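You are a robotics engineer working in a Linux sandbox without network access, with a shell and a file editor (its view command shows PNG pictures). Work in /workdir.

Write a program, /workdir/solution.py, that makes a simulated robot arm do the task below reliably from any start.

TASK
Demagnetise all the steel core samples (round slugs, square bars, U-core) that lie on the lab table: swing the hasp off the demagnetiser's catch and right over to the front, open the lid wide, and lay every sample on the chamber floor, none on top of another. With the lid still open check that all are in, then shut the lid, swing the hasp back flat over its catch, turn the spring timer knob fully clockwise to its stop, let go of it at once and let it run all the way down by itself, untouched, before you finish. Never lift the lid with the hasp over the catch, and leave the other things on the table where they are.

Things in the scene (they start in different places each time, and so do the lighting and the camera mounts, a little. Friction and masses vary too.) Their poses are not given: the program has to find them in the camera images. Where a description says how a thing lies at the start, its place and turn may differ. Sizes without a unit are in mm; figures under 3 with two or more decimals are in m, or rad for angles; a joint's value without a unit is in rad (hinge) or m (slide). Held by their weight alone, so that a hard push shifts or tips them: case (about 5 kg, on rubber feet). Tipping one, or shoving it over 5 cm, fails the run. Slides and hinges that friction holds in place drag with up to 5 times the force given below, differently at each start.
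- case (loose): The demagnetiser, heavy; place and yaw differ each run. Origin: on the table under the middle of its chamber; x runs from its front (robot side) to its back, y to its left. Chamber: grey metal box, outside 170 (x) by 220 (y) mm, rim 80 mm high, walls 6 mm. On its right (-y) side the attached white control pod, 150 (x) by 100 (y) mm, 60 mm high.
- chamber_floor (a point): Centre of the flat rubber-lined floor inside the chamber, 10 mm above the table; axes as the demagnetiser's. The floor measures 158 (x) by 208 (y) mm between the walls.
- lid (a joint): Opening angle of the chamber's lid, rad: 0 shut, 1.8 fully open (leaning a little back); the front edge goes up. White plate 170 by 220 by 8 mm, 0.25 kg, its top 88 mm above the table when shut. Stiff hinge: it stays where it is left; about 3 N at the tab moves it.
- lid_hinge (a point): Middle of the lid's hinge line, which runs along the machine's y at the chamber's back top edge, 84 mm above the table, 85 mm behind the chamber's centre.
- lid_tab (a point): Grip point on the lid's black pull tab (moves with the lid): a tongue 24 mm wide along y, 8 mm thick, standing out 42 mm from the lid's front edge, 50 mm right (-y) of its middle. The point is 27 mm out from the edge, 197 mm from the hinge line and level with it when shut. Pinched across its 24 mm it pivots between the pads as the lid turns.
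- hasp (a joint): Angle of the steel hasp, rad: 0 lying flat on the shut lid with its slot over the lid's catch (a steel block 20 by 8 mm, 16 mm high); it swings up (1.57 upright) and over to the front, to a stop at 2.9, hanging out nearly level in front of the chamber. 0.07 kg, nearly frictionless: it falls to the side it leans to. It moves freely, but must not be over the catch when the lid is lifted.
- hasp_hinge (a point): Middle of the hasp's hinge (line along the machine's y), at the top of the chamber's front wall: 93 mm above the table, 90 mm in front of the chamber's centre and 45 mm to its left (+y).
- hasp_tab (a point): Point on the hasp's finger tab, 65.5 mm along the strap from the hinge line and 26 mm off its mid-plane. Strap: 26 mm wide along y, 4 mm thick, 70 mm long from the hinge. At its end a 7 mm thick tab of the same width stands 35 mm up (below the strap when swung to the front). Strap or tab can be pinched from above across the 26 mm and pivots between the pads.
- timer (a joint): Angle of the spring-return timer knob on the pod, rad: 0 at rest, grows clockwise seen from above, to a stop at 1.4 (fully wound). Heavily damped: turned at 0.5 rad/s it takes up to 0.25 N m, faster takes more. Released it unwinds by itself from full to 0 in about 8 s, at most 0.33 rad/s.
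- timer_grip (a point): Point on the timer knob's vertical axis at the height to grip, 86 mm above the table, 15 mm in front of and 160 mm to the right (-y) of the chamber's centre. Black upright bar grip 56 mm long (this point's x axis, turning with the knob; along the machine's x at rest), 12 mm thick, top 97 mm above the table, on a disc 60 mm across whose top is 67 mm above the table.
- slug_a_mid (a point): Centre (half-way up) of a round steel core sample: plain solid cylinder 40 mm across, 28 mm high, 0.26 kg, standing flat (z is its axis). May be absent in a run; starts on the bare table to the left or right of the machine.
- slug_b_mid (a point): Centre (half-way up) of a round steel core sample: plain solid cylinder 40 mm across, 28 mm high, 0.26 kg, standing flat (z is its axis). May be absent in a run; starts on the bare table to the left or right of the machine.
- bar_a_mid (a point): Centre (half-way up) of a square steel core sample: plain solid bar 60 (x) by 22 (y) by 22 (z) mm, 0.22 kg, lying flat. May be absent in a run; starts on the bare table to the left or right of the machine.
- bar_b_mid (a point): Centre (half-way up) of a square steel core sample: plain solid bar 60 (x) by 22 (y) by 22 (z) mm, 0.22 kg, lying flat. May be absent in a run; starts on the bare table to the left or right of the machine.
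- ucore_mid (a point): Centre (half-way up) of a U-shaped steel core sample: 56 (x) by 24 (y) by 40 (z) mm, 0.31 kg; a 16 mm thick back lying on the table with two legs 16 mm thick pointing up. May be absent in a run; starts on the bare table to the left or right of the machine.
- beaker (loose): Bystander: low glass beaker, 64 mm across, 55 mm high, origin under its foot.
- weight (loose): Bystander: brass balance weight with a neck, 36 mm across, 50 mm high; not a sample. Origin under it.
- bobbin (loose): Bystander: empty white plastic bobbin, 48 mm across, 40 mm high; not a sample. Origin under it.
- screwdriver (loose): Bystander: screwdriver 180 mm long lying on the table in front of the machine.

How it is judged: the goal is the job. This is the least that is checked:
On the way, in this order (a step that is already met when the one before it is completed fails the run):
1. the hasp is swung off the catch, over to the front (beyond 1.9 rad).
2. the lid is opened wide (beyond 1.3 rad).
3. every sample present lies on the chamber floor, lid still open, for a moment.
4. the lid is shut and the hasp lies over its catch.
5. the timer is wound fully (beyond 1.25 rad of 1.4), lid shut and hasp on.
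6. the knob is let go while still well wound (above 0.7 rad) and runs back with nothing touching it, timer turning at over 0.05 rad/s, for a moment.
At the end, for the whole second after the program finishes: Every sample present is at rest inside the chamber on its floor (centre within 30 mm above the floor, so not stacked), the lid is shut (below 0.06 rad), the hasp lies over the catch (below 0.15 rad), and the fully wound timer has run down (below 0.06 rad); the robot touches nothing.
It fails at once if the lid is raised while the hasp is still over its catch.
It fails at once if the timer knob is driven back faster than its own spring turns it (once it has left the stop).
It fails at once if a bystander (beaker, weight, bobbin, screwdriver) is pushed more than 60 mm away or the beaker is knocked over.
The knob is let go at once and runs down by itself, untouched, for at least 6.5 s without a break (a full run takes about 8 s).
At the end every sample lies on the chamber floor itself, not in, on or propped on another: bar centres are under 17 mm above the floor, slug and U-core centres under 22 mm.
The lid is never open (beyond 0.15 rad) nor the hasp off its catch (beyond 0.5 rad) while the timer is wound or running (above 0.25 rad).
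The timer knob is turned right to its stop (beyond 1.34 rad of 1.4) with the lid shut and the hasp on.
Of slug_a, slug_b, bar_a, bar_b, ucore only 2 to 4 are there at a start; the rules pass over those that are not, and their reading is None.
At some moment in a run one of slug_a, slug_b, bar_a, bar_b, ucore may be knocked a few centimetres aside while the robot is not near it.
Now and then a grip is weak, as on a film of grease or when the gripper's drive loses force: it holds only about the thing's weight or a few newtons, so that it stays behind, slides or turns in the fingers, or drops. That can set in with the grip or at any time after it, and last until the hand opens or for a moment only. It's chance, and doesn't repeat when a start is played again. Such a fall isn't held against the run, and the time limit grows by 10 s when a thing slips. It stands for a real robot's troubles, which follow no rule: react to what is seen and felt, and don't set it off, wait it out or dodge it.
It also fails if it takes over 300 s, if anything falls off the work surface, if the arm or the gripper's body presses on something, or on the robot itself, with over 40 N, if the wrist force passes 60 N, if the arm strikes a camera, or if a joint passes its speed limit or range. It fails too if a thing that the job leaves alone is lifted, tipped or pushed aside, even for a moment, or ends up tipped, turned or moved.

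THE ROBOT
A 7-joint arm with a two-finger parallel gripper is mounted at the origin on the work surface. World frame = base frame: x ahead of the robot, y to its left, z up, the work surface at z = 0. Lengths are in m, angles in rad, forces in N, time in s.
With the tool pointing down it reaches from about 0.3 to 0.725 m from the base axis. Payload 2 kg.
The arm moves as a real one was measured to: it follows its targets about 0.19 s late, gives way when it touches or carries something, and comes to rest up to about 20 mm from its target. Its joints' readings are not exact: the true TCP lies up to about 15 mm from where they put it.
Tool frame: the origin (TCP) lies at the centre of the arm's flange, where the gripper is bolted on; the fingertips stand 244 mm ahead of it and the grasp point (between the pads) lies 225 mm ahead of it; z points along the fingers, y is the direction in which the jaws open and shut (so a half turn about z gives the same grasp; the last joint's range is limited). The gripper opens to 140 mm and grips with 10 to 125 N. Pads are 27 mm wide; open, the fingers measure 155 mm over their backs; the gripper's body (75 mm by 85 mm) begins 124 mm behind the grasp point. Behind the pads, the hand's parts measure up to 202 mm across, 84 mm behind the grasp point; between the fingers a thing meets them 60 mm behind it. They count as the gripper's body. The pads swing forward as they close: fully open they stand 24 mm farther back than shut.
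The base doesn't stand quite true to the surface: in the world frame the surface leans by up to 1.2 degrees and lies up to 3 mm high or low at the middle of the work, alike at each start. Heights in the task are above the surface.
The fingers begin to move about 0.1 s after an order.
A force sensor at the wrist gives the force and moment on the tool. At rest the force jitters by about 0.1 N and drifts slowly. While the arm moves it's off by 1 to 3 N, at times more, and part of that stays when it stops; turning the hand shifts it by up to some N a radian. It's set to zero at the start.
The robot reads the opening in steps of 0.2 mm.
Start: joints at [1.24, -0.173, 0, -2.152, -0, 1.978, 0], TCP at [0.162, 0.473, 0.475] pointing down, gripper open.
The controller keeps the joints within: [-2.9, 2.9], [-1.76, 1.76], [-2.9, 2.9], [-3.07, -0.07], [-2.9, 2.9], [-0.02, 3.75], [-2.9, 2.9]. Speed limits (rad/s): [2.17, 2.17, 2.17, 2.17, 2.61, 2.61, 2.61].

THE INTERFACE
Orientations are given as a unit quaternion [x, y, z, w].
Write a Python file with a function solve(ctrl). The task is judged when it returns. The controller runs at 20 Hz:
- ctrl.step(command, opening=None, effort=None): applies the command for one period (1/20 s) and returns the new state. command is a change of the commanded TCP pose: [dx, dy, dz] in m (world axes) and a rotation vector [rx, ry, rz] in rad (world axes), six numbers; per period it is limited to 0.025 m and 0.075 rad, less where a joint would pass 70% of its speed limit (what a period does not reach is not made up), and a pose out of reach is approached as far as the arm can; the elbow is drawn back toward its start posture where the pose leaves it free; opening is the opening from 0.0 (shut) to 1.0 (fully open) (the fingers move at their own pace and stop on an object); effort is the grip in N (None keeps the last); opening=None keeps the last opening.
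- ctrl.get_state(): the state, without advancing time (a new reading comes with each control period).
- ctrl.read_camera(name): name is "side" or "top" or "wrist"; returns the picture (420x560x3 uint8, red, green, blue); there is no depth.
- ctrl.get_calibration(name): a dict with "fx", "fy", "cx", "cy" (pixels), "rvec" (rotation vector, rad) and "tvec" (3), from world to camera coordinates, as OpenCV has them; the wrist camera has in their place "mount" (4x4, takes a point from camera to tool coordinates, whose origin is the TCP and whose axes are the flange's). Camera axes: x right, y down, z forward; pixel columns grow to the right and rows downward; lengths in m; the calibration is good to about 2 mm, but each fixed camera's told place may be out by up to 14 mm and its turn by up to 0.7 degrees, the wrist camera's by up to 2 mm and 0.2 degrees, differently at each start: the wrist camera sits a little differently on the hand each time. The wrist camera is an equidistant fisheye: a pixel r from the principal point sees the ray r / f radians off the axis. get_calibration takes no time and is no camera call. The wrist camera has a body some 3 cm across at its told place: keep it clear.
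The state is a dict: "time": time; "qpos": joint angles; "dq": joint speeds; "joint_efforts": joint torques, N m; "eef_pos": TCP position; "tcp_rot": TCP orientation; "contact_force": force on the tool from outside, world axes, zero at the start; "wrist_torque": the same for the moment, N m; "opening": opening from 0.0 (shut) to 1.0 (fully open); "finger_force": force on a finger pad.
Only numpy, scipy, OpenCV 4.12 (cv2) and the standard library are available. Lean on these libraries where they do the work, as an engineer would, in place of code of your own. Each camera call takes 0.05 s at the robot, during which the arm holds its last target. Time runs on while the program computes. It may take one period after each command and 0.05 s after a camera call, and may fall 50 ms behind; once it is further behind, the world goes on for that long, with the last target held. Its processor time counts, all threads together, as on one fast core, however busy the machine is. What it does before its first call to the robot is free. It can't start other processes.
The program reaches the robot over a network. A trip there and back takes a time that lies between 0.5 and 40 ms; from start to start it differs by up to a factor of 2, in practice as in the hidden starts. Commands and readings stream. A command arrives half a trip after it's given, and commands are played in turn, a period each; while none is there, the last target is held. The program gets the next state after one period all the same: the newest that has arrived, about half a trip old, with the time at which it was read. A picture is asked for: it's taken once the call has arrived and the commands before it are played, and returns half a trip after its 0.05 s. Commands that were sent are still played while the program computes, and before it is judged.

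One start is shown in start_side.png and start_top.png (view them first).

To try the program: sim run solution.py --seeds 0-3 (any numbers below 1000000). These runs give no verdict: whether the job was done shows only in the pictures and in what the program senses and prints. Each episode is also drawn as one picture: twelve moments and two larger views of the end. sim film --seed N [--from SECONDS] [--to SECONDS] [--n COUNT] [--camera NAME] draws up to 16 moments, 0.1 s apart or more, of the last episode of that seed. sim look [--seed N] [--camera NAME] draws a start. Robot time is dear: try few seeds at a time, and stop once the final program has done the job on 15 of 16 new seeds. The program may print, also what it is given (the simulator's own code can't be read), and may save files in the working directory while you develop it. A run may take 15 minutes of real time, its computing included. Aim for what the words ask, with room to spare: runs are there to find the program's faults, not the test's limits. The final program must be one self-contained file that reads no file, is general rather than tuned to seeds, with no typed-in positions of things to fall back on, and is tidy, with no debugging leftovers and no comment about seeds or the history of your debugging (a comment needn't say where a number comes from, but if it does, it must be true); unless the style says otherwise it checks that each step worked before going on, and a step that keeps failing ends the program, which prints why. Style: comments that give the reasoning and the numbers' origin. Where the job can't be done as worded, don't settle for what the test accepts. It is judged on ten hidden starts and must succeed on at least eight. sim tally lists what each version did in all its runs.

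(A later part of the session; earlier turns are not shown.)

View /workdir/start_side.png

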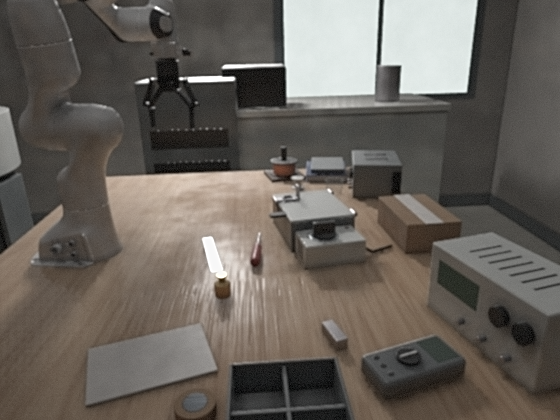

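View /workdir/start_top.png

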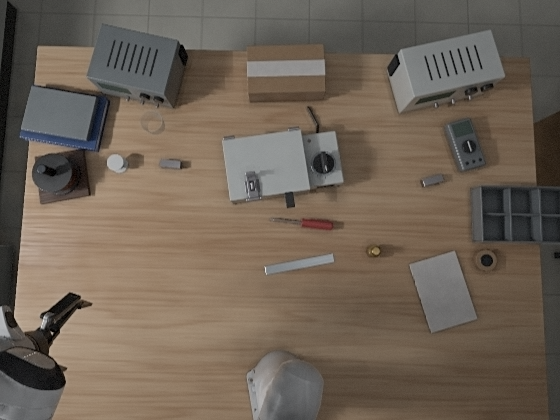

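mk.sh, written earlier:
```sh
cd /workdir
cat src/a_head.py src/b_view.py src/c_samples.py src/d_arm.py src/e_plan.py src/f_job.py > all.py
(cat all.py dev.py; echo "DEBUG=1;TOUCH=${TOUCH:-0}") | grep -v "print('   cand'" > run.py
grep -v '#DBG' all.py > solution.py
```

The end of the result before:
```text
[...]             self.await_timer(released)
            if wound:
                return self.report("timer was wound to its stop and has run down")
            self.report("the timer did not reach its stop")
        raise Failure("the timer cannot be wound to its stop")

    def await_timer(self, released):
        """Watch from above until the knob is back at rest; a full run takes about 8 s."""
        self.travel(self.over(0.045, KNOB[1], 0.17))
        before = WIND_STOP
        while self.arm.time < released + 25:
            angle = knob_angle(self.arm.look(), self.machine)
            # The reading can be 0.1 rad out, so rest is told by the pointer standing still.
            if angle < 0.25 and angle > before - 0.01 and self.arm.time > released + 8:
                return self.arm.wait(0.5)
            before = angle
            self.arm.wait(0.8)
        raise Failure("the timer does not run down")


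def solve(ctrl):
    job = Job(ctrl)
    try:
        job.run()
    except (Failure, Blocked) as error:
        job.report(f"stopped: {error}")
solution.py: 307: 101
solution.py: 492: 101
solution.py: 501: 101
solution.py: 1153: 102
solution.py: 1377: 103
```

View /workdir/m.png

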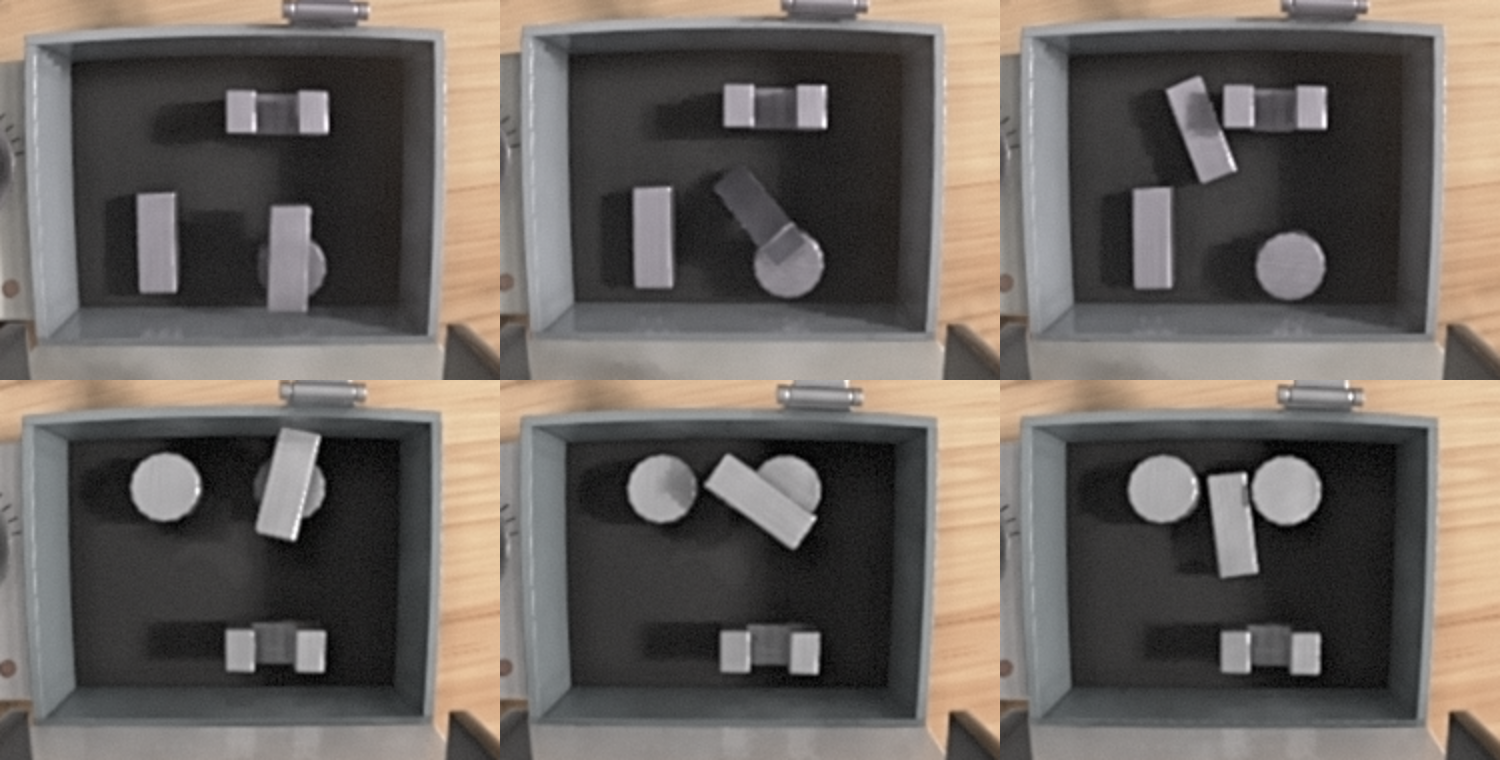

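```bash
cd /workdir && cat mk.sh && grep -n "TOUCH" -r src dev.py && wc -l src/*.py && cat src/a_head.py src/b_view.py
```

```bash
cd /workdir && cat src/c_samples.py src/d_arm.py
```

```bash
cd /workdir && cat src/e_plan.py
```

```bash
cd /workdir && cat src/f_job.py
```

```text
cd /workdir
cat src/a_head.py src/b_view.py src/c_samples.py src/d_arm.py src/e_plan.py src/f_job.py > all.py
(cat all.py dev.py; echo "DEBUG=1;TOUCH=${TOUCH:-0}") | grep -v "print('   cand'" > run.py
grep -v '#DBG' all.py > solution.py
src/f_job.py:287:        if TOUCH: #DBG
src/f_job.py:288:            arm.lower(tip[2]+.004,.07);r=arm.lower(tip[2]-.015,.015,3.5);print('   TOUCH',r,(arm.tip[2]+tip_retreat(arm.gap)-thing.foot[2])*1e3) #DBG
src/f_job.py:290:        if not TOUCH and \
   95 src/a_head.py
  285 src/b_view.py
  258 src/c_samples.py
  255 src/d_arm.py
  177 src/e_plan.py
  507 src/f_job.py
    5 src/x_test.py
 1582 total
"""Demagnetise the steel core samples.

Order of work: find the machine, hasp off, lid open, samples in, count them, lid shut,
hasp on, wind the timer, let it run down.  Every step is checked by sight or touch and is
repeated if it did not work; a step that keeps failing ends the program with a message.

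The joint readings put the hand up to 15 mm wrong and the fixed cameras are worse, so
they only say where to look.  Everything that is touched is measured with the wrist
camera from just above it: the reading's error is then the same when looking and when
gripping, and cancels.

Lengths are in m.  Sizes are the task sheet's unless a comment says otherwise.
"""
from collections import deque
from dataclasses import dataclass

import cv2
import numpy as np
from scipy.optimize import least_squares
from scipy.spatial.transform import Rotation

cv2.setNumThreads(1)        # processor time of all threads counts, so more would not help

DT = 0.05                   # control period, s
UP = np.array([0.0, 0.0, 1.0])


class Failure(Exception):
    """A step kept failing; the text says which and why."""


def turn(yaw):
    return Rotation.from_rotvec([0.0, 0.0, yaw])


def wrap(angle, period=2 * np.pi):
    return (angle + period / 2) % period - period / 2


@dataclass
class Pose:
    """A rigid frame in the world."""
    origin: np.ndarray
    rot: Rotation

    def world(self, points):
        return np.asarray(points, float) @ self.rot.as_matrix().T + self.origin

    def local(self, points):
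        return (np.asarray(points, float) - self.origin) @ self.rot.as_matrix()

    @property
    def yaw(self):
        x_axis = self.rot.apply([1.0, 0.0, 0.0])
        return np.arctan2(x_axis[1], x_axis[0])


# ----------------------------------------------------------------------------- the hand

TIP = 0.244                 # flange to the shut fingertips
STROKE = 0.140
PAD_WIDTH = 0.027
PAD_THICK = 0.0075          # (155 mm over the backs - 140 mm opening) / 2


def tip_retreat(gap):
    """How far the fingertips stand behind their shut place at this opening.

    The pads ride on swinging links; a 100 mm link gives the sheet's 24 mm at 140 mm.
    """
    return 0.1 * (1 - np.sqrt(1 - (gap / 0.2 - 0.049) ** 2))


def hand_parts(gap):
    """The fingers and palm as convex pieces in the tool frame, each given by two rectangles
    (half width in x, inner y, outer y, z).  The sheet gives 202 mm across the links at
    140 mm opening, so 31 mm beyond each pad; the rest is read off the wrist picture."""
    half, tip = gap / 2, TIP - tip_retreat(gap)
    pad = (PAD_WIDTH / 2, half, half + PAD_THICK)
    knuckle = (0.014, half, half + 0.033)
    finger = [[(*pad, tip), (*pad, tip - 0.062)],
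              [(*pad, tip - 0.058), (*knuckle, tip - 0.072)],
              [(*knuckle, tip - 0.072), (0.018, 0.006 + 0.2 * half, 0.066, 0.085)],
              [(0.022, 0.0, 0.066, 0.092), (0.038, 0.0, 0.066, 0.050)]]
    return [np.array([[sx * x, side * y, z] for x, inner, outer, z in piece
                      for y in (inner, outer) for sx in (-1, 1)])
            for piece in finger for side in (-1, 1)]


def spanned(corners, count):
    """Points along every line between two corners of a convex piece."""
    first, second = np.triu_indices(len(corners), 1)
    share = np.linspace(0, 1, count)[:, None, None]
    return (corners[first] * (1 - share) + corners[second] * share).reshape(-1, 3)


# ----------------------------------------------------------------------------- pictures

class View:
    """One picture together with the camera's pose when it was taken."""

    def __init__(self, image, calibration, state, holding=False):
        self.image = image
        self.focal = np.array([calibration["fx"], calibration["fy"]])
        self.centre = np.array([calibration["cx"], calibration["cy"]])
        self.fisheye = "mount" in calibration
        self.free = np.ones(image.shape[:2], np.float32)    # 0 where the hand is in the way
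        if self.fisheye:
            tool = Pose(np.array(state["eef_pos"]), Rotation.from_quat(state["tcp_rot"]))
            mount = np.array(calibration["mount"])
            self.pose = Pose(tool.world(mount[:3, 3]),
                             tool.rot * Rotation.from_matrix(mount[:3, :3]))
            parts = hand_parts(state["opening"] * STROKE)
            if holding:     # a box round the largest sample
                parts.append(np.array([(x, y, TIP + z) for x in (-0.033, 0.033)
                                       for y in (-0.03, 0.03) for z in (-0.035, 0.01)]))
            for part in parts:
                outline = self.project(tool.world(spanned(part, 3)))
                cv2.fillConvexPoly(self.free, cv2.convexHull(np.int32(outline)), 0)
            self.free = cv2.erode(self.free, np.ones((13, 13), np.uint8))
        else:
            rot = Rotation.from_rotvec(np.ravel(calibration["rvec"])).inv()
            self.pose = Pose(-rot.apply(np.ravel(calibration["tvec"])), rot)
        # Logarithms make both channels independent of the light's strength.  The offset
        # keeps the noise of nearly black pixels down.
        rgb = cv2.GaussianBlur(image.astype(np.float32), (0, 0), 0.6) + 8
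        self.light = np.log(rgb.mean(axis=2))
        self.warmth = np.log(rgb[..., 0] / rgb[..., 2])     # wood about 0.4, steel about 0

    def project(self, points):
        p = self.pose.local(points)
        if self.fisheye:
            radius = np.hypot(p[..., 0], p[..., 1]) + 1e-12
            scale = np.arctan2(radius, p[..., 2]) / radius
        else:
            scale = 1 / p[..., 2]
        return p[..., :2] * scale[..., None] * self.focal + self.centre

    def rays(self, pixels):
        xy = (np.asarray(pixels, float) - self.centre) / self.focal
        z = np.ones(xy.shape[:-1])
        if self.fisheye:
            angle = np.linalg.norm(xy, axis=-1)
            xy, z = xy * np.sinc(angle / np.pi)[..., None], np.cos(angle)
        return np.concatenate([xy, z[..., None]], axis=-1) @ self.pose.rot.as_matrix().T

    def edge_strength(self, pixels, normals):
        """Contrast across a line through each pixel; 0 where it is hidden."""
        ahead, behind = pixels + normals, pixels - normals
        light = sample(self.light, ahead) - sample(self.light, behind)
        warmth = sample(self.warmth, ahead) - sample(self.warmth, behind)
        seen = np.minimum(sample(self.free, ahead), sample(self.free, behind)) > 0.99
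        return np.hypot(light, 1.5 * warmth) * seen


def sample(channel, pixels):
    """Bilinear look-up of an array of pixels; 0 outside the picture."""
    flat = np.float32(pixels).reshape(-1, 2)
    rows = np.pad(flat, ((0, -len(flat) % 256), (0, 0))).reshape(-1, 256, 2)
    values = cv2.remap(channel, rows, None, cv2.INTER_LINEAR)
    return values.ravel()[:len(flat)].reshape(np.shape(pixels)[:-1])


def plan_grid(x_range, y_range, height, cell):
    """World points of a level grid, rows along x and columns along y."""
    x, y = np.meshgrid(np.arange(*x_range, cell), np.arange(*y_range, cell), indexing="ij")
    return np.stack([x, y, np.full_like(x, height)], axis=-1)


def along(*corners, step=0.004):
    """Points on a line through the corners, and the line's direction at each: (n, 2, 3)."""
    pieces = []
    for a, b in zip(np.array(corners[:-1], float), np.array(corners[1:], float)):
        length = np.linalg.norm(b - a)
        count = max(2, int(length / step))
        points = a + np.outer((np.arange(count) + 0.5) / count, b - a)
        pieces.append(np.stack([points, np.tile((b - a) / length, (count, 1))], axis=1))
    return np.concatenate(pieces)


def rectangle(x0, x1, y0, y1, z, step=0.004):
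    return along((x0, y0, z), (x1, y0, z), (x1, y1, z), (x0, y1, z), (x0, y0, z), step=step)


def project_edges(view, pose, edges):
    """Pixels of a model's edge points and the unit normals of the edges in the picture."""
    pixels = view.project(pose.world(edges[:, 0]))
    tangent = view.project(pose.world(edges[:, 0] + 0.001 * edges[:, 1])) - pixels
    normals = tangent[:, ::-1] * [1, -1]
    return pixels, normals / (np.linalg.norm(normals, axis=1, keepdims=True) + 1e-9)


def edge_score(views, pose, edges, slack=1):
    """Share (0 to 1) of a model's visible edges that the pictures show within `slack` px."""
    shifts = np.arange(-slack, slack + 1)[:, None, None]
    total, seen = 0.0, 0.0
    for view in views:
        pixels, normals = project_edges(view, pose, edges)
        strength = view.edge_strength(pixels + shifts * normals, normals).max(axis=0)
        total += np.tanh(strength / 0.25).sum()
        seen += (sample(view.free, pixels) > 0.99).sum()
    return total / max(seen, 0.3 * len(edges) * len(views))


def slide_to_edges(view, pose, edges, reach):
    """Coarse alignment: the level shift within `reach` that puts most edges on contrast."""
    pixels, normals = project_edges(view, pose, edges)
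    shifts = plan_grid((-reach, reach), (-reach, reach), 0.0, 0.002).reshape(-1, 3)
    moved = view.project(pose.world(edges[:, 0]) + shifts[:, None])
    score = np.tanh(view.edge_strength(moved, 1.5 * normals) / 0.25).mean(axis=1)
    return score.max(), Pose(pose.origin + shifts[score.argmax()], pose.rot)


def fit_edges(views, pose, edges, reaches=(8, 5, 3, 2), slide_only=False):
    """Refine a pose: match each model edge point to the nearest strong contrast along its
    normal, solve for the pose, and repeat with a shorter search.  With `slide_only` the
    height and the lean are kept."""
    start = pose
    free = np.eye(6)[:, [0, 1, 5]] if slide_only else np.eye(6)

    def posed(p):
        change = free @ p
        return Pose(start.origin + change[:3], Rotation.from_rotvec(change[3:]) * start.rot)

    def misfit(p, matches):
        trial = posed(p)
        offsets = [((view.project(trial.world(points)) - found) * normals).sum(axis=1)
                   for view, points, found, normals in matches]
        # The table is level to about 0.02 rad; weigh that like a few dozen edge points.
        lean = trial.rot.apply(UP)[:2] / 0.02
        return np.concatenate(offsets + [np.tile(lean, 8)])

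    p = np.zeros(free.shape[1])
    for reach in reaches:
        shifts = np.arange(-reach, reach + 0.1, 0.25)
        nearness = np.exp(-0.5 * (shifts / reach) ** 2)[:, None]
        matches = []
        for view in views:
            pixels, normals = project_edges(view, posed(p), edges)
            strength = view.edge_strength(pixels + shifts[:, None, None] * normals, normals)
            best = (strength * nearness).argmax(axis=0)
            good = (strength.max(axis=0) > 0.1) & (strength.min(axis=0) > 0)
            found = pixels + shifts[best, None] * normals
            matches.append((view, edges[good, 0], found[good], normals[good]))
        p = least_squares(misfit, p, args=(matches,), loss="cauchy", f_scale=reach / 3,
                          x_scale=0.01, max_nfev=10).x
    return posed(p)


# ----------------------------------------------------------------------------- the machine
# All in the machine's frame: origin on the table under the chamber, x back, y left.

HALF_X, HALF_Y = 0.085, 0.110               # chamber and lid, outside
INNER_X, INNER_Y = 0.079, 0.104
FLOOR, RIM, LID_TOP, POD_TOP = 0.010, 0.080, 0.088, 0.060
POD_HALF_X, POD_END = 0.075, -0.210
KNOB = np.array([-0.015, -0.160, 0.0])
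KNOB_TOP = 0.097


@dataclass
class Flap:
    """A part that swings about a line along the machine's y."""
    name: str
    hinge: np.ndarray
    sense: int              # +1 if opening is a positive turn about y
    stop: float
    pinch: np.ndarray       # the point to pinch, from the hinge, with the flap shut
    overlap: float          # how far the fingertips reach below that point
    width: float
    effort: float
    lean: float             # of the hand that holds it
    edges: np.ndarray       # outline from the hinge, with the flap shut

    def frame(self, machine, angle):
        swing = Rotation.from_rotvec([0.0, self.sense * angle, 0.0])
        return Pose(machine.world(self.hinge), machine.rot * swing)

    def past_pinch(self, machine):
        """From the pinched point to the (shut) fingertips."""
        fingers = turn(machine.yaw).apply([np.sin(self.lean), 0.0, -np.cos(self.lean)])
        return (self.overlap + tip_retreat(self.width)) * fingers

    def tip_for(self, machine, angle):
        """Where the fingertips are when they hold the flap at this angle."""
        return self.frame(machine, angle).world(self.pinch) + self.past_pinch(machine)

    def angle_of(self, machine, tip):
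        """The flap's angle when it is held by fingertips at this place."""
        x, _, z = machine.local(tip - self.past_pinch(machine)) - self.hinge
        swing = np.arctan2(self.pinch[2], self.pinch[0]) - np.arctan2(z, x)
        return wrap(self.sense * swing - self.stop / 2) + self.stop / 2

    def seen_angle(self, views, machine):
        angles = np.arange(0.0, self.stop + 0.001, 0.015)
        scores = [edge_score(views, self.frame(machine, a), self.edges) for a in angles]
        return angles[np.argmax(scores)], max(scores)


# The lid is pinched 3 mm farther out than its named point and with the ends of the pads,
# so that the pads' corners stay 10 mm clear of the lid's edge all the way round.  A tab
# that pivots under load creeps in the pads; a firm pinch keeps that small.  The open lid's
# tab can lie beyond the reach of an upright hand, so the hand leans.
LID = Flap("lid", np.array([HALF_X, 0.0, 0.084]), +1, 1.8,
           pinch=np.array([-0.200, -0.050, 0.0]), overlap=0.015, width=0.024,
           effort=80.0, lean=0.25,
           edges=np.concatenate([along(*line, step=step) for z in (-0.004, 0.004) for line, step in (
               ([(-0.03, -HALF_Y, z), (-0.170, -HALF_Y, z), (-0.170, HALF_Y, z),
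                 (-0.03, HALF_Y, z)], 0.008),
               ([(-0.170, -0.062, z), (-0.212, -0.062, z), (-0.212, -0.038, z),
                 (-0.170, -0.038, z)], 0.004))]))
# The hasp weighs 0.7 N, so a light pinch holds it and lets it pivot easily.
HASP = Flap("hasp", np.array([-0.090, 0.045, 0.093]), -1, 2.9,
            pinch=np.array([0.0655, 0.0, 0.024]), overlap=0.013, width=0.026,
            effort=15.0, lean=0.0,
            edges=along((0.010, -0.013, 0), (0.066, -0.013, 0), (0.066, -0.013, 0.035),
                        (0.066, 0.013, 0.035), (0.066, 0.013, 0), (0.010, 0.013, 0), step=0.002))

POD_EDGES = along((-POD_HALF_X, -0.130, POD_TOP), (-POD_HALF_X, POD_END, POD_TOP),
                  (POD_HALF_X, POD_END, POD_TOP), (POD_HALF_X, -0.130, POD_TOP))
SHUT_EDGES = np.concatenate([
    rectangle(-HALF_X, HALF_X, -HALF_Y, HALF_Y, LID_TOP), POD_EDGES,
    along((-HALF_X, -0.062, LID_TOP), (-0.127, -0.062, LID_TOP), (-0.127, -0.038, LID_TOP),
          (-HALF_X, -0.038, LID_TOP))])
# Both edges of the rim, so that one is not mistaken for the other.
OPEN_EDGES = np.concatenate([POD_EDGES] + [
    along((x, -y, RIM), (-x, -y, RIM), (-x, y, RIM), (x, y, RIM))
    for x, y in ((HALF_X, HALF_Y), (INNER_X, INNER_Y))])


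def spot_machine(top):
    """Rough pose of the shut machine from the top camera, by template matching in a plan
    view: a grey lid and pod on wood, with a black tab and a black knob."""
    cell = 0.004
    grid = plan_grid((0.15, 0.95), (-0.55, 0.55), LID_TOP, cell)
    pixels = top.project(grid)
    warmth, light = sample(top.warmth, pixels), sample(top.light, pixels)
    grey = np.clip(1 - warmth / np.median(warmth), 0, 1)
    dark = np.clip(np.median(light) - light, 0, 1)
    plan = np.dstack([grey, dark]).astype(np.float32)
    patch = plan_grid((-0.24, 0.24), (-0.26, 0.26), 0.0, cell)
    best = (-np.inf, None)
    for yaw in np.arange(-0.7, 0.71, 0.05):
        x, y, _ = np.moveaxis(Pose(np.zeros(3), turn(yaw)).local(patch), -1, 0)
        body = (((abs(x) < HALF_X) & (abs(y) < HALF_Y))
                | ((abs(x) < POD_HALF_X) & (y < 0) & (y > POD_END)))
        black = ((np.hypot(x - KNOB[0], y - KNOB[1]) < 0.03)
                 | ((abs(x + 0.106) < 0.021) & (abs(y + 0.05) < 0.012)))
        ring = (cv2.dilate(np.uint8(body), np.ones((15, 15), np.uint8)) > 0) & ~body & ~black
        template = np.dstack([body / body.sum() - ring / ring.sum(),
                              0.5 * (black / black.sum() - body / body.sum())])
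        _, score, _, (col, row) = cv2.minMaxLoc(
            cv2.matchTemplate(plan, np.float32(template), cv2.TM_CCORR))
        if score > best[0]:
            best = (score, Pose((grid[row, col] - patch[0, 0]) * [1, 1, 0], turn(yaw)))
    if best[0] < 0.5:       # a perfect match would score about 1.4
        raise Failure("the demagnetiser is not in the top picture")
    return fit_level(top, best[1])


def fit_level(view, pose, reach=0.012):
    """The best of a few yaws, each slid over the picture."""
    trials = [slide_to_edges(view, Pose(pose.origin, turn(d) * pose.rot), SHUT_EDGES[::2], reach)
              for d in np.arange(-0.04, 0.041, 0.02)]
    return max(trials, key=lambda trial: trial[0])[1]


def knob_angle(view, machine):
    """The timer's angle, from the white pointer line on the front half of its black bar."""
    angles = np.arange(-0.3, 1.7, 0.02)
    radii = np.linspace(0.012, 0.024, 7)
    across = np.array([-0.004, 0.0, 0.004])
    best = (-np.inf, 0.0)
    for angle in angles:
        line = np.stack(np.broadcast_arrays(-radii, across[:, None], KNOB_TOP), axis=-1)
        points = Pose(KNOB, turn(-angle)).world(line)
        left, middle, right = sample(view.light, view.project(machine.world(points)))
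        best = max(best, (np.mean(middle - np.maximum(left, right)), angle))
    return best[1]
```

```text

# ----------------------------------------------------------------------------- the samples
# Polished steel mirrors the ceiling on its upward faces and the wood on its sides, so on
# the table a sample shows as the grey patch of its upward faces.  Only those are modelled.

@dataclass(frozen=True)
class Shape:
    """One way that a thing can rest; its long side lies along its x."""
    kind: str
    length: float
    width: float
    height: float
    faces: tuple            # upward faces: (centre x, centre y, length, width, height)
    round: bool = False
    fallen: bool = False    # only expected after a drop
    allowed: bool = True    # False: its centre is too high to be left like that


def block(kind, length, width, height, **flags):
    return Shape(kind, length, width, height, ((0, 0, length, width, height),), **flags)


NO_SAMPLE = "no sample"
SHAPES = [
    Shape("slug", 0.040, 0.040, 0.028, ((0, 0, 0.0394, 0.0394, 0.028),), round=True),
    block("bar", 0.060, 0.022, 0.022),
    # The legs' inner sides mirror the back between them; a shelf half-way up stands for each.
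    Shape("U-core", 0.056, 0.024, 0.040, ((0, 0, 0.028, 0.024, 0.016),
                                          (-0.013, 0, 0.012, 0.024, 0.028),
                                          (0.013, 0, 0.012, 0.024, 0.028),
                                          (-0.02, 0, 0.016, 0.024, 0.040),
                                          (0.02, 0, 0.016, 0.024, 0.040))),
    # Discs larger and smaller than a slug, modelled so that they are not taken for one: the
    # bobbin, and the grey hub of a roll of tape (its size fitted in the wrist pictures).
    Shape(NO_SAMPLE, 0.048, 0.048, 0.040, ((0, 0, 0.048, 0.048, 0.040),
                                           (0, 0, 0.046, 0.046, 0.004)), round=True),
    block(NO_SAMPLE, 0.031, 0.031, 0.020, round=True),
    # On its side a slug mirrors the ceiling only within 45 degrees of its crest.
    Shape("slug", 0.040, 0.028, 0.040, ((0, 0, 0.029, 0.028, 0.035),), fallen=True),
    Shape("U-core", 0.056, 0.040, 0.024, ((0, -0.012, 0.056, 0.016, 0.024),
                                          (-0.02, 0, 0.016, 0.040, 0.024),
                                          (0.02, 0, 0.016, 0.040, 0.024)), fallen=True),
    block("U-core", 0.056, 0.024, 0.040, fallen=True),
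    block("U-core", 0.040, 0.024, 0.056, fallen=True, allowed=False),
]


def outline_distance(x, y, length, width, is_round=False):
    """Signed distance from a centred rectangle or disc; negative inside."""
    if is_round:
        return np.hypot(x, y) - length / 2
    dx, dy = abs(x) - length / 2, abs(y) - width / 2
    return np.hypot(np.maximum(dx, 0), np.maximum(dy, 0)) + np.minimum(np.maximum(dx, dy), 0)


@dataclass
class Thing:
    shape: Shape
    foot: np.ndarray        # under its middle
    yaw: float
    match: float = 0.0      # share of the picture's variance around it that it explains

    def flat(self, points):
        """x and y of world points in the thing's own axes."""
        dx, dy = points[..., 0] - self.foot[0], points[..., 1] - self.foot[1]
        c, s = np.cos(self.yaw), np.sin(self.yaw)
        return c * dx + s * dy, c * dy - s * dx

    def distance(self, points):
        """Level distance of world points from its footprint."""
        shape = self.shape
        return outline_distance(*self.flat(points), shape.length, shape.width, shape.round)

    def face_distance(self, eye, rays):
        """By how much each ray misses the nearest upward face; negative if it hits."""
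        misses = []
        for cx, cy, length, width, height in self.shape.faces:
            reach = (self.foot[2] + height - eye[2]) / rays[:, 2]
            x, y = self.flat(eye + rays * reach[:, None])
            misses.append(outline_distance(x - cx, y - cy, length, width, self.shape.round))
        return np.min(misses, axis=0)


@dataclass
class Evidence:
    """A view, with how much each pixel looks like steel (0 to 1) and whether it counts."""
    view: View
    steel: np.ndarray
    valid: np.ndarray


def table_evidence(view, machine):
    valid = view.free.copy()
    # The chamber, the pod and the hasp that hangs out in front are grey too.
    for outline, heights in (((-HALF_X, HALF_X, -HALF_Y, HALF_Y), (0.0, LID_TOP)),
                             ((-POD_HALF_X, POD_HALF_X, POD_END, -HALF_Y), (0.0, POD_TOP)),
                             ((-0.168, -HALF_X, 0.030, 0.060), (0.075, 0.112))):
        rims = np.concatenate([rectangle(*outline, z, 0.01)[:, 0] for z in heights])
        pixels = view.project(machine.world(rims))
        cv2.fillConvexPoly(valid, cv2.convexHull(np.int32(pixels)), 0)
    wood = np.median(view.warmth[valid > 0])    # most of any view is bare table
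    return Evidence(view, np.clip(1 - view.warmth / wood, 0, 1).astype(np.float32), valid)


def chamber_evidence(view, machine):
    """On the black rubber floor steel is told by its brightness.  Measured against the
    chamber's rim, well-lit rubber is 0.4 as bright and steel 0.7 or more."""
    def outline(margin, z):
        x, y = INNER_X + margin, INNER_Y + margin
        return view.project(machine.world(rectangle(-x, x, -y, y, z)[:, 0]))

    valid = cv2.fillPoly(np.zeros_like(view.free), [np.int32(outline(-0.003, FLOOR))], 1) * view.free
    light = np.exp(view.light)
    rim = outline(0.003, RIM)
    light /= np.median(sample(light, rim)[sample(view.free, rim) > 0.99])
    smooth = cv2.medianBlur(light, 5) * valid
    # A sheen on the rubber is wider than any sample (a slug is 37 px), so opening finds it.
    rubber = np.maximum(0.38, cv2.morphologyEx(smooth, cv2.MORPH_OPEN, np.ones((41, 41), np.uint8)))
    # Scaling by the brightest patch close by puts an edge half-way up its blurred step.
    bright = cv2.dilate(smooth, np.ones((7, 7), np.uint8))
    return Evidence(view, np.clip((light - rubber) / np.maximum(bright - rubber, 0.26), 0, 1), valid)


def fit_thing(evidence, guess, height_doubt):
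    """Fit place, height and yaw so that the blurred upward faces match the steel maps."""
    def placed(p):
        return Thing(guess.shape, guess.foot + p[:3], guess.yaw + p[3])

    def pixels_near(thing):
        bands = []
        for e in evidence:
            col, row = np.int32(e.view.project(thing.foot + thing.shape.height * UP))
            rows, cols = np.mgrid[slice(*np.clip([row - 60, row + 60], 0, e.valid.shape[0])),
                                  slice(*np.clip([col - 60, col + 60], 0, e.valid.shape[1]))]
            keep = (e.valid[rows, cols] > 0) & ((rows + cols) % 2 == 0)
            rows, cols = rows[keep], cols[keep]
            rays = e.view.rays(np.c_[cols, rows])
            near = thing.face_distance(e.view.pose.origin, rays) < 0.007
            if near.sum() > 120:
                bands.append((e.view.pose.origin, rays[near], e.steel[rows, cols][near]))
        return bands

    def misfit(p, bands):
        thing, errors = placed(p), []
        for eye, rays, steel in bands:
            # The edges are chamfered by about 0.5 mm and blurred over about a pixel.
            model = 0.5 - 0.5 * np.tanh((thing.face_distance(eye, rays) + 0.0005) / 0.0016)
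            model -= model.mean()
            gain = np.clip(model @ steel / (model @ model + 1e-9), 0.5, 1.2)
            errors.append(steel - steel.mean() - gain * model)
        return np.concatenate(errors + [[p[2] / height_doubt]])

    p = np.zeros(4)
    for _ in range(2):      # the second round takes its pixels around the better pose
        bands = pixels_near(placed(p))
        if not bands:
            return Thing(guess.shape, guess.foot, guess.yaw)
        result = least_squares(misfit, p, args=(bands,), x_scale=[0.002, 0.002, 0.004, 0.1],
                               max_nfev=8, ftol=1e-3)
        p = result.x
    thing = placed(p)
    thing.match = 1 - 2 * result.cost / (sum(s.var() * len(s) for _, _, s in bands) + 1e-9)
    return thing


def runs_on(evidence, thing):
    """Whether the grey goes on for 20 mm past an end of the thing, or might do so out of
    sight.  Then it is part of something longer, such as a steel rule."""
    shape = thing.shape
    frame = Pose(thing.foot, turn(thing.yaw))
    probe = plan_grid((0.003, 0.021), (-0.006, 0.007), shape.height, 0.003)
    for end in (-1, 1):
        points = frame.world((probe + [shape.length / 2, 0, 0]) * [end, 1, 1])
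        pixels = [e.view.project(points) for e in evidence]
        in_sight = [sample(e.view.free, p).mean() > 0.5 for e, p in zip(evidence, pixels)]
        grey = [sample(e.steel * e.valid, p).mean() for e, p in zip(evidence, pixels)]
        if min(np.compress(in_sight, grey), default=1.0) > 0.65:
            return True
    return False


def find_things(evidence, centre, radius, shapes, least_match, in_chamber=False):
    """The things that stand within `radius` of `centre` on the surface at its height.

    Template matching in a plan view proposes places; at each, the shapes that scored
    well are fitted in all views, and the one that explains the pictures best is kept.
    In the chamber there is no clutter to reject, and a sample may lie on another.
    """
    cell, border = 0.0025, 0.045
    height_doubt = 0.006        # the table's lean and the joint readings' error
    span = radius + border
    grid = plan_grid((centre[0] - span, centre[0] + span), (centre[1] - span, centre[1] + span),
                     centre[2] + 0.028, cell)
    seen = [sample(e.valid, e.view.project(grid)) for e in evidence]
    plan = sum(sample(e.steel, e.view.project(grid)) * s for e, s in zip(evidence, seen))
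    plan = np.float32((plan + 0.005) / (sum(seen) + 0.01))      # 0.5 where nothing is seen
    patch = plan_grid((-border, border + cell / 2), (-border, border + cell / 2), 0.0, cell)
    eye = 100 * UP              # so far above that there is no parallax
    scores, poses = [], []
    for shape in shapes:
        lopsided = any(face[1] for face in shape.faces)
        for yaw in np.arange(1 if shape.round else 24 if lopsided else 12) * np.pi / 12:
            thing = Thing(shape, np.zeros(3), yaw)
            distance = thing.face_distance(eye, patch.reshape(-1, 3) - eye).reshape(patch.shape[:2])
            inside, ring = distance < -0.0005, (distance > 0.002) & (distance < 0.009)
            template = np.float32(inside / inside.sum() - ring / ring.sum())
            scores.append(cv2.filter2D(plan, -1, template))
            poses.append((shape, yaw))
    scores = np.array(scores)
    best = scores.max(axis=0) * (np.linalg.norm(grid[..., :2] - centre[:2], axis=-1) < radius)
    things = []
    while best.max() > (0.3 if in_chamber else 0.42):
        row, col = np.unravel_index(best.argmax(), best.shape)
        foot = np.append(grid[row, col, :2], centre[2])
        here = scores[:, row - 2:row + 3, col - 2:col + 3].max(axis=(1, 2))
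        guesses = {}
        for index in np.argsort(-here):
            shape, yaw = poses[index]
            if here[index] > 0.6 * here.max():
                guesses.setdefault(shape, yaw)
        fits = [fit_thing(evidence, Thing(shape, foot, yaw), height_doubt)
                for shape, yaw in guesses.items()]
        # Floating above the surface counts against a shape, and so does an unlikely way to lie.
        thing = max(fits, key=lambda fit: fit.match - 0.02 * fit.shape.fallen
                    - 0.06 * (not fit.shape.allowed)
                    - 0.015 * min(abs(fit.foot[2] - centre[2]) / height_doubt, 3) ** 2)
        best[np.linalg.norm(grid[..., :2] - foot[:2], axis=-1) < 0.02] = 0
        if DEBUG: print('   cand',foot,here.max().round(2),[(f.shape.kind,int(f.shape.fallen),round(float(f.match),2),round((f.foot[2]-centre[2])*1e3)) for f in fits]) #DBG
        if thing.match < least_match or any(other.distance(thing.foot) < 0 for other in things):
            continue
        on_table = abs(thing.foot[2] - centre[2]) < 2.5 * height_doubt
        if in_chamber or on_table and (thing.shape.round or not runs_on(evidence, thing)):
            best[thing.distance(grid) < 0.008] = 0
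            things.append(thing)
    return things


def find_heap(evidence, machine, things):
    """Steel in the chamber that is not a sample lying properly on the floor, as a disc that
    covers it, or None.  A sample on another is at least 22 mm too high."""
    cell = 0.002
    grid = machine.world(plan_grid((-INNER_X, INNER_X), (-INNER_Y, INNER_Y), FLOOR + 0.03, cell))
    odd = sample(evidence.steel * evidence.valid, evidence.view.project(grid)) > 0.65
    for thing in things:
        if thing.match > 0.6 and is_down(thing, machine):
            odd &= thing.distance(grid) > 0.008
    _, labels, stats, _ = cv2.connectedComponentsWithStats(
        cv2.morphologyEx(np.uint8(odd), cv2.MORPH_OPEN, np.ones((3, 3), np.uint8)))
    areas = stats[1:, cv2.CC_STAT_AREA] * cell ** 2
    if areas.max(initial=0) < 0.0003:       # a quarter of a slug's face
        return None
    foot = grid[labels == 1 + areas.argmax()].mean(axis=0) - 0.03 * UP
    return Thing(block("heap", 0.06, 0.06, 0.05, round=True), foot, 0.0)


def is_down(thing, machine):
    return thing.shape.allowed and machine.local(thing.foot)[2] < FLOOR + 0.016


# ----------------------------------------------------------------------------- the arm

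class Blocked(Exception):
    """The hand met something where the way should have been free."""


class Slipped(Exception):
    """The fingers closed further: what they held is gone."""


# The arm is a Franka Panda: its published modified Denavit-Hartenberg table (a, d, alpha)
# reproduces the TCP readings.
LINKS = [(0, 0.333, 0), (0, 0, -np.pi / 2), (0, 0.316, np.pi / 2), (0.0825, 0, np.pi / 2),
         (-0.0825, 0.384, -np.pi / 2), (0, 0, np.pi / 2), (0.088, 0.107, np.pi / 2)]
# Springs of a common Panda joint-plus-Cartesian impedance controller, and the friction
# (N m) that explains this arm's logged tracking errors with them, taken about 20 % low
# because making up for too much friction would set the arm hunting.
JOINT_SPRING = np.diag([40.0, 30.0, 50.0, 25.0, 35.0, 25.0, 10.0])
TCP_SPRING = np.diag([400.0, 400.0, 400.0, 15.0, 15.0, 15.0])
FRICTION = np.array([0.4, 0.9, 0.4, 0.95, 0.55, 0.6, 0.42])
# m per N and period when giving way: at some 500 N/m a force halves in about 0.35 s.
GIVE = 0.0002


def jacobian(joints):
    frame, origins, axes = np.eye(4), [], []
    for (a, d, alpha), q in zip(LINKS, joints):
        c, s, ca, sa = np.cos(q), np.sin(q), np.cos(alpha), np.sin(alpha)
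        frame = frame @ [[c, -s, 0, a], [s * ca, c * ca, -sa, -sa * d],
                         [s * sa, c * sa, ca, ca * d], [0, 0, 0, 1]]
        origins.append(frame[:3, 3])
        axes.append(frame[:3, 2])
    return np.hstack([np.cross(axes, origins[-1] - np.array(origins)), axes]).T


def goal_at(point, yaw, lean=0.0):
    """A goal for the arm: fingertip place, yaw (0: camera on the robot's side) and the
    angle by which the fingers point outward from straight down."""
    return np.r_[point, yaw, lean]


def attitude(goal):
    return Rotation.from_euler("xyz", [np.pi, -goal[4], goal[3]])


def flange_at(goal):
    rot = attitude(goal)
    return Pose(goal[:3] - rot.apply([0.0, 0.0, TIP]), rot)


def twist_between(old, new):
    return np.r_[new.origin - old.origin, (new.rot * old.rot.inv()).as_rotvec()]


def moved(pose, twist):
    return Pose(pose.origin + twist[:3], Rotation.from_rotvec(twist[3:]) * pose.rot)


class Arm:
    """Moves the fingertips to goals.

    The joints stick and the arm sags, so it stops short of its target.  Most of the
    friction is met by leading the command; an integrator (`trim`) adds whatever else it
    takes to bring the measured tips to the goal.
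    """

    BUMP = 20.0         # N; well above the sensor's errors, half the limit for the hand's body

    def __init__(self, ctrl):
        self.ctrl = ctrl
        self.calibration = {name: ctrl.get_calibration(name) for name in ("top", "wrist")}
        self.state = ctrl.get_state()
        self.sent = self.wanted = Pose(np.array(self.state["eef_pos"]), self.rot)
        self.trim, self.rot_trim = np.zeros(3), np.zeros(3)
        self.sliding = np.zeros(7)      # -1 to 1: the way each joint was last asked to turn
        self.goal = goal_at(self.tip, self.yaw)
        self.recent = deque([self.goal] * 8, maxlen=8)
        self.forces = deque([np.zeros(3)], maxlen=3)
        self.opening, self.effort = 1.0, 40.0
        self.held = None                # the opening on the thing in hand, if any

    @property
    def rot(self):
        return Rotation.from_quat(self.state["tcp_rot"])

    @property
    def yaw(self):
        return Pose(np.zeros(3), self.rot).yaw

    @property
    def tip(self):
        return np.array(self.state["eef_pos"]) + self.rot.apply([0.0, 0.0, TIP])

    @property
    def gap(self):
        return self.state["opening"] * STROKE

    @property
    def force(self):
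        return np.mean(self.forces, axis=0)

    @property
    def time(self):
        return self.state["time"]

    def step(self, goal, trim_along=np.eye(3), trim_turn=True):
        """One control period toward `goal`.  `trim_along` projects the error that the
        integrator may act on: against something rigid it would only build up force."""
        self.goal = np.array(goal, float)
        self.recent.append(self.goal)
        # The arm is due where the goal was about 0.23 s ago (its lag plus the network's).
        due = np.mean(list(self.recent)[:-2], axis=0)
        # Gains of 2 /s and less leave a wide phase margin with that lag.
        self.trim = np.clip(self.trim + 2.0 * DT * trim_along @ (due[:3] - self.tip), -0.07, 0.07)
        if trim_turn:
            error = (attitude(due) * self.rot.inv()).as_rotvec()
            self.rot_trim = np.clip(self.rot_trim + 1.5 * DT * error, -0.04, 0.04)
        jac = jacobian(self.state["qpos"])
        wanted = moved(flange_at(self.goal), np.r_[self.trim, self.rot_trim])
        command = twist_between(self.sent, moved(wanted, self.friction_lead(jac, wanted)))
        # The controller drops what exceeds its limits (0.025 m, 0.075 rad, 70 % of a joint's
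        # 2.17 rad/s).  Staying under them keeps `sent` true; the rest follows next period.
        fastest = abs(np.linalg.lstsq(jac, command, rcond=None)[0]).max() / DT
        command /= max(1.0, np.linalg.norm(command[:3]) / 0.024,
                       np.linalg.norm(command[3:]) / 0.07, fastest / 1.25)
        self.sent = moved(self.sent, command)
        self.state = self.ctrl.step(command, opening=self.opening, effort=self.effort)
        self.forces.append(np.array(self.state["contact_force"]))
        if self.held is not None and self.gap < self.held - 0.006:
            self.held = None
            raise Slipped

    def friction_lead(self, jac, wanted):
        """The offset of the command whose spring force just meets the joints' friction."""
        asked = np.linalg.lstsq(jac, twist_between(self.wanted, wanted), rcond=None)[0]
        self.wanted = wanted
        # Friction is taken to reverse over 0.008 rad of asked travel.
        self.sliding = np.clip(self.sliding + asked / 0.004, -1, 1)
        spring = JOINT_SPRING + jac.T @ TCP_SPRING @ jac
        return jac @ np.linalg.solve(spring, FRICTION * self.sliding)

    def wait(self, seconds):
        """Hold the command as it is."""
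        for _ in range(round(seconds / DT)):
            self.step(self.goal, np.zeros((3, 3)), trim_turn=False)

    def stop_here(self):
        """Make the present place the goal, dropping the lead that the command had."""
        self.goal = np.r_[self.tip, self.goal[3:]]
        self.recent.extend([self.goal] * 8)

    def move(self, *waypoints, speed=0.27):
        """Go through the waypoints at a steady pace.  A 0.35 s running mean rounds off
        the start, the corners and the end."""
        path = np.array([self.goal, *waypoints], float)
        legs = np.diff(path, axis=0)
        flange_legs = np.diff([flange_at(goal).origin for goal in path], axis=0)
        durations = np.max([np.linalg.norm(legs[:, :3], axis=1) / speed,
                            np.linalg.norm(flange_legs, axis=1) / speed,
                            abs(legs[:, 3]) / 1.0], axis=0)     # 1 rad/s about the vertical
        times = np.r_[0.0, np.cumsum(durations + 1e-6)]
        ticks = np.arange(-5 * DT, times[-1] + 7 * DT, DT)
        goals = [np.convolve(np.interp(ticks, times, axis), np.ones(7) / 7, "valid")
                 for axis in path.T]
        start_force = self.force
        for goal in np.transpose(goals):
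            self.step(goal)
            if np.linalg.norm(self.force) > max(self.BUMP, np.linalg.norm(start_force) + 8):
                self.stop_here()
                raise Blocked(f"bumped into something at {self.tip.round(3)}")

    def settle(self, tolerance=0.0015, patience=2.0):
        """Let the integrator bring the tips to the goal and to rest."""
        tips = deque(maxlen=4)
        for _ in range(round(patience / DT)):
            self.step(self.goal)
            tips.append(self.tip)
            if len(tips) == 4 and np.linalg.norm(tips - self.goal[:3], axis=1).max() < tolerance:
                break

    def lower(self, height, speed=0.04, touch=5.0):
        """Go straight down to `height`; stop and return True on feeling `touch` newtons."""
        free, goal = self.force[2], self.goal.copy()
        for _ in range(round(((goal[2] - height) / speed + 2.0) / DT)):
            # Easing off over the last centimetre keeps the lagging arm from overshooting.
            pace = min(speed, 0.01 + 3.0 * (goal[2] - height))
            goal[2] = max(height, goal[2] - pace * DT)
            self.step(goal)
            if self.force[2] - free > touch:
                self.stop_here()
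                self.goal[:2] = goal[:2]
                return True
            if self.tip[2] < height + 0.001:
                break
        return False

    def relax(self, free):
        """Give way until the force is back at `free`, so that the hand does not spring off
        when it lets go."""
        for _ in range(16):
            load = self.force - free
            if np.linalg.norm(load) < 3.0:
                break
            self.trim += GIVE * load
            self.wait(DT)

    def rise(self, height, speed=0.2):
        self.move([*self.goal[:2], max(height, self.goal[2]), *self.goal[3:]], speed=speed)

    def set_gap(self, gap, effort=None):
        """Order an opening; the fingers move during whatever the arm does next."""
        self.opening = float(np.clip(gap / STROKE, 0.0, 1.0))
        self.effort = effort or self.effort

    def await_fingers(self):
        """Wait until the fingers, which start 0.1 s late, have stopped; return the opening."""
        self.wait(0.2)
        gaps = deque(maxlen=4)
        for _ in range(60):
            self.wait(DT)
            gaps.append(self.gap)
            if len(gaps) == 4 and np.ptp(gaps) < 0.0005:
                break
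        return self.gap

    def grip(self, width, effort):
        """Close on a thing of this width; True if that is what the fingers met.  The soft
        pads read up to 4 mm less than the thing, and a bar and a U-core differ by 4 mm."""
        self.set_gap(0.0, effort)
        if -0.009 < self.await_fingers() - width < 0.006:
            self.held = self.gap
        return self.held is not None

    def release(self, gap):
        self.held = None
        self.set_gap(gap)
        self.await_fingers()

    def look(self, camera="wrist"):
        """A picture with the hand at rest, so that the joint readings belong to it."""
        tips = deque(maxlen=3)
        for _ in range(30):
            self.wait(DT)
            tips.append(self.tip)
            if len(tips) == 3 and np.ptp(tips, axis=0).max() < 0.0005:
                break
        image = self.ctrl.read_camera(camera)
        self.state = self.ctrl.get_state()
        return View(image, self.calibration[camera], self.state, self.held is not None)


def limited(vector, length):
    return vector * min(1.0, length / (np.linalg.norm(vector) + 1e-12))
```

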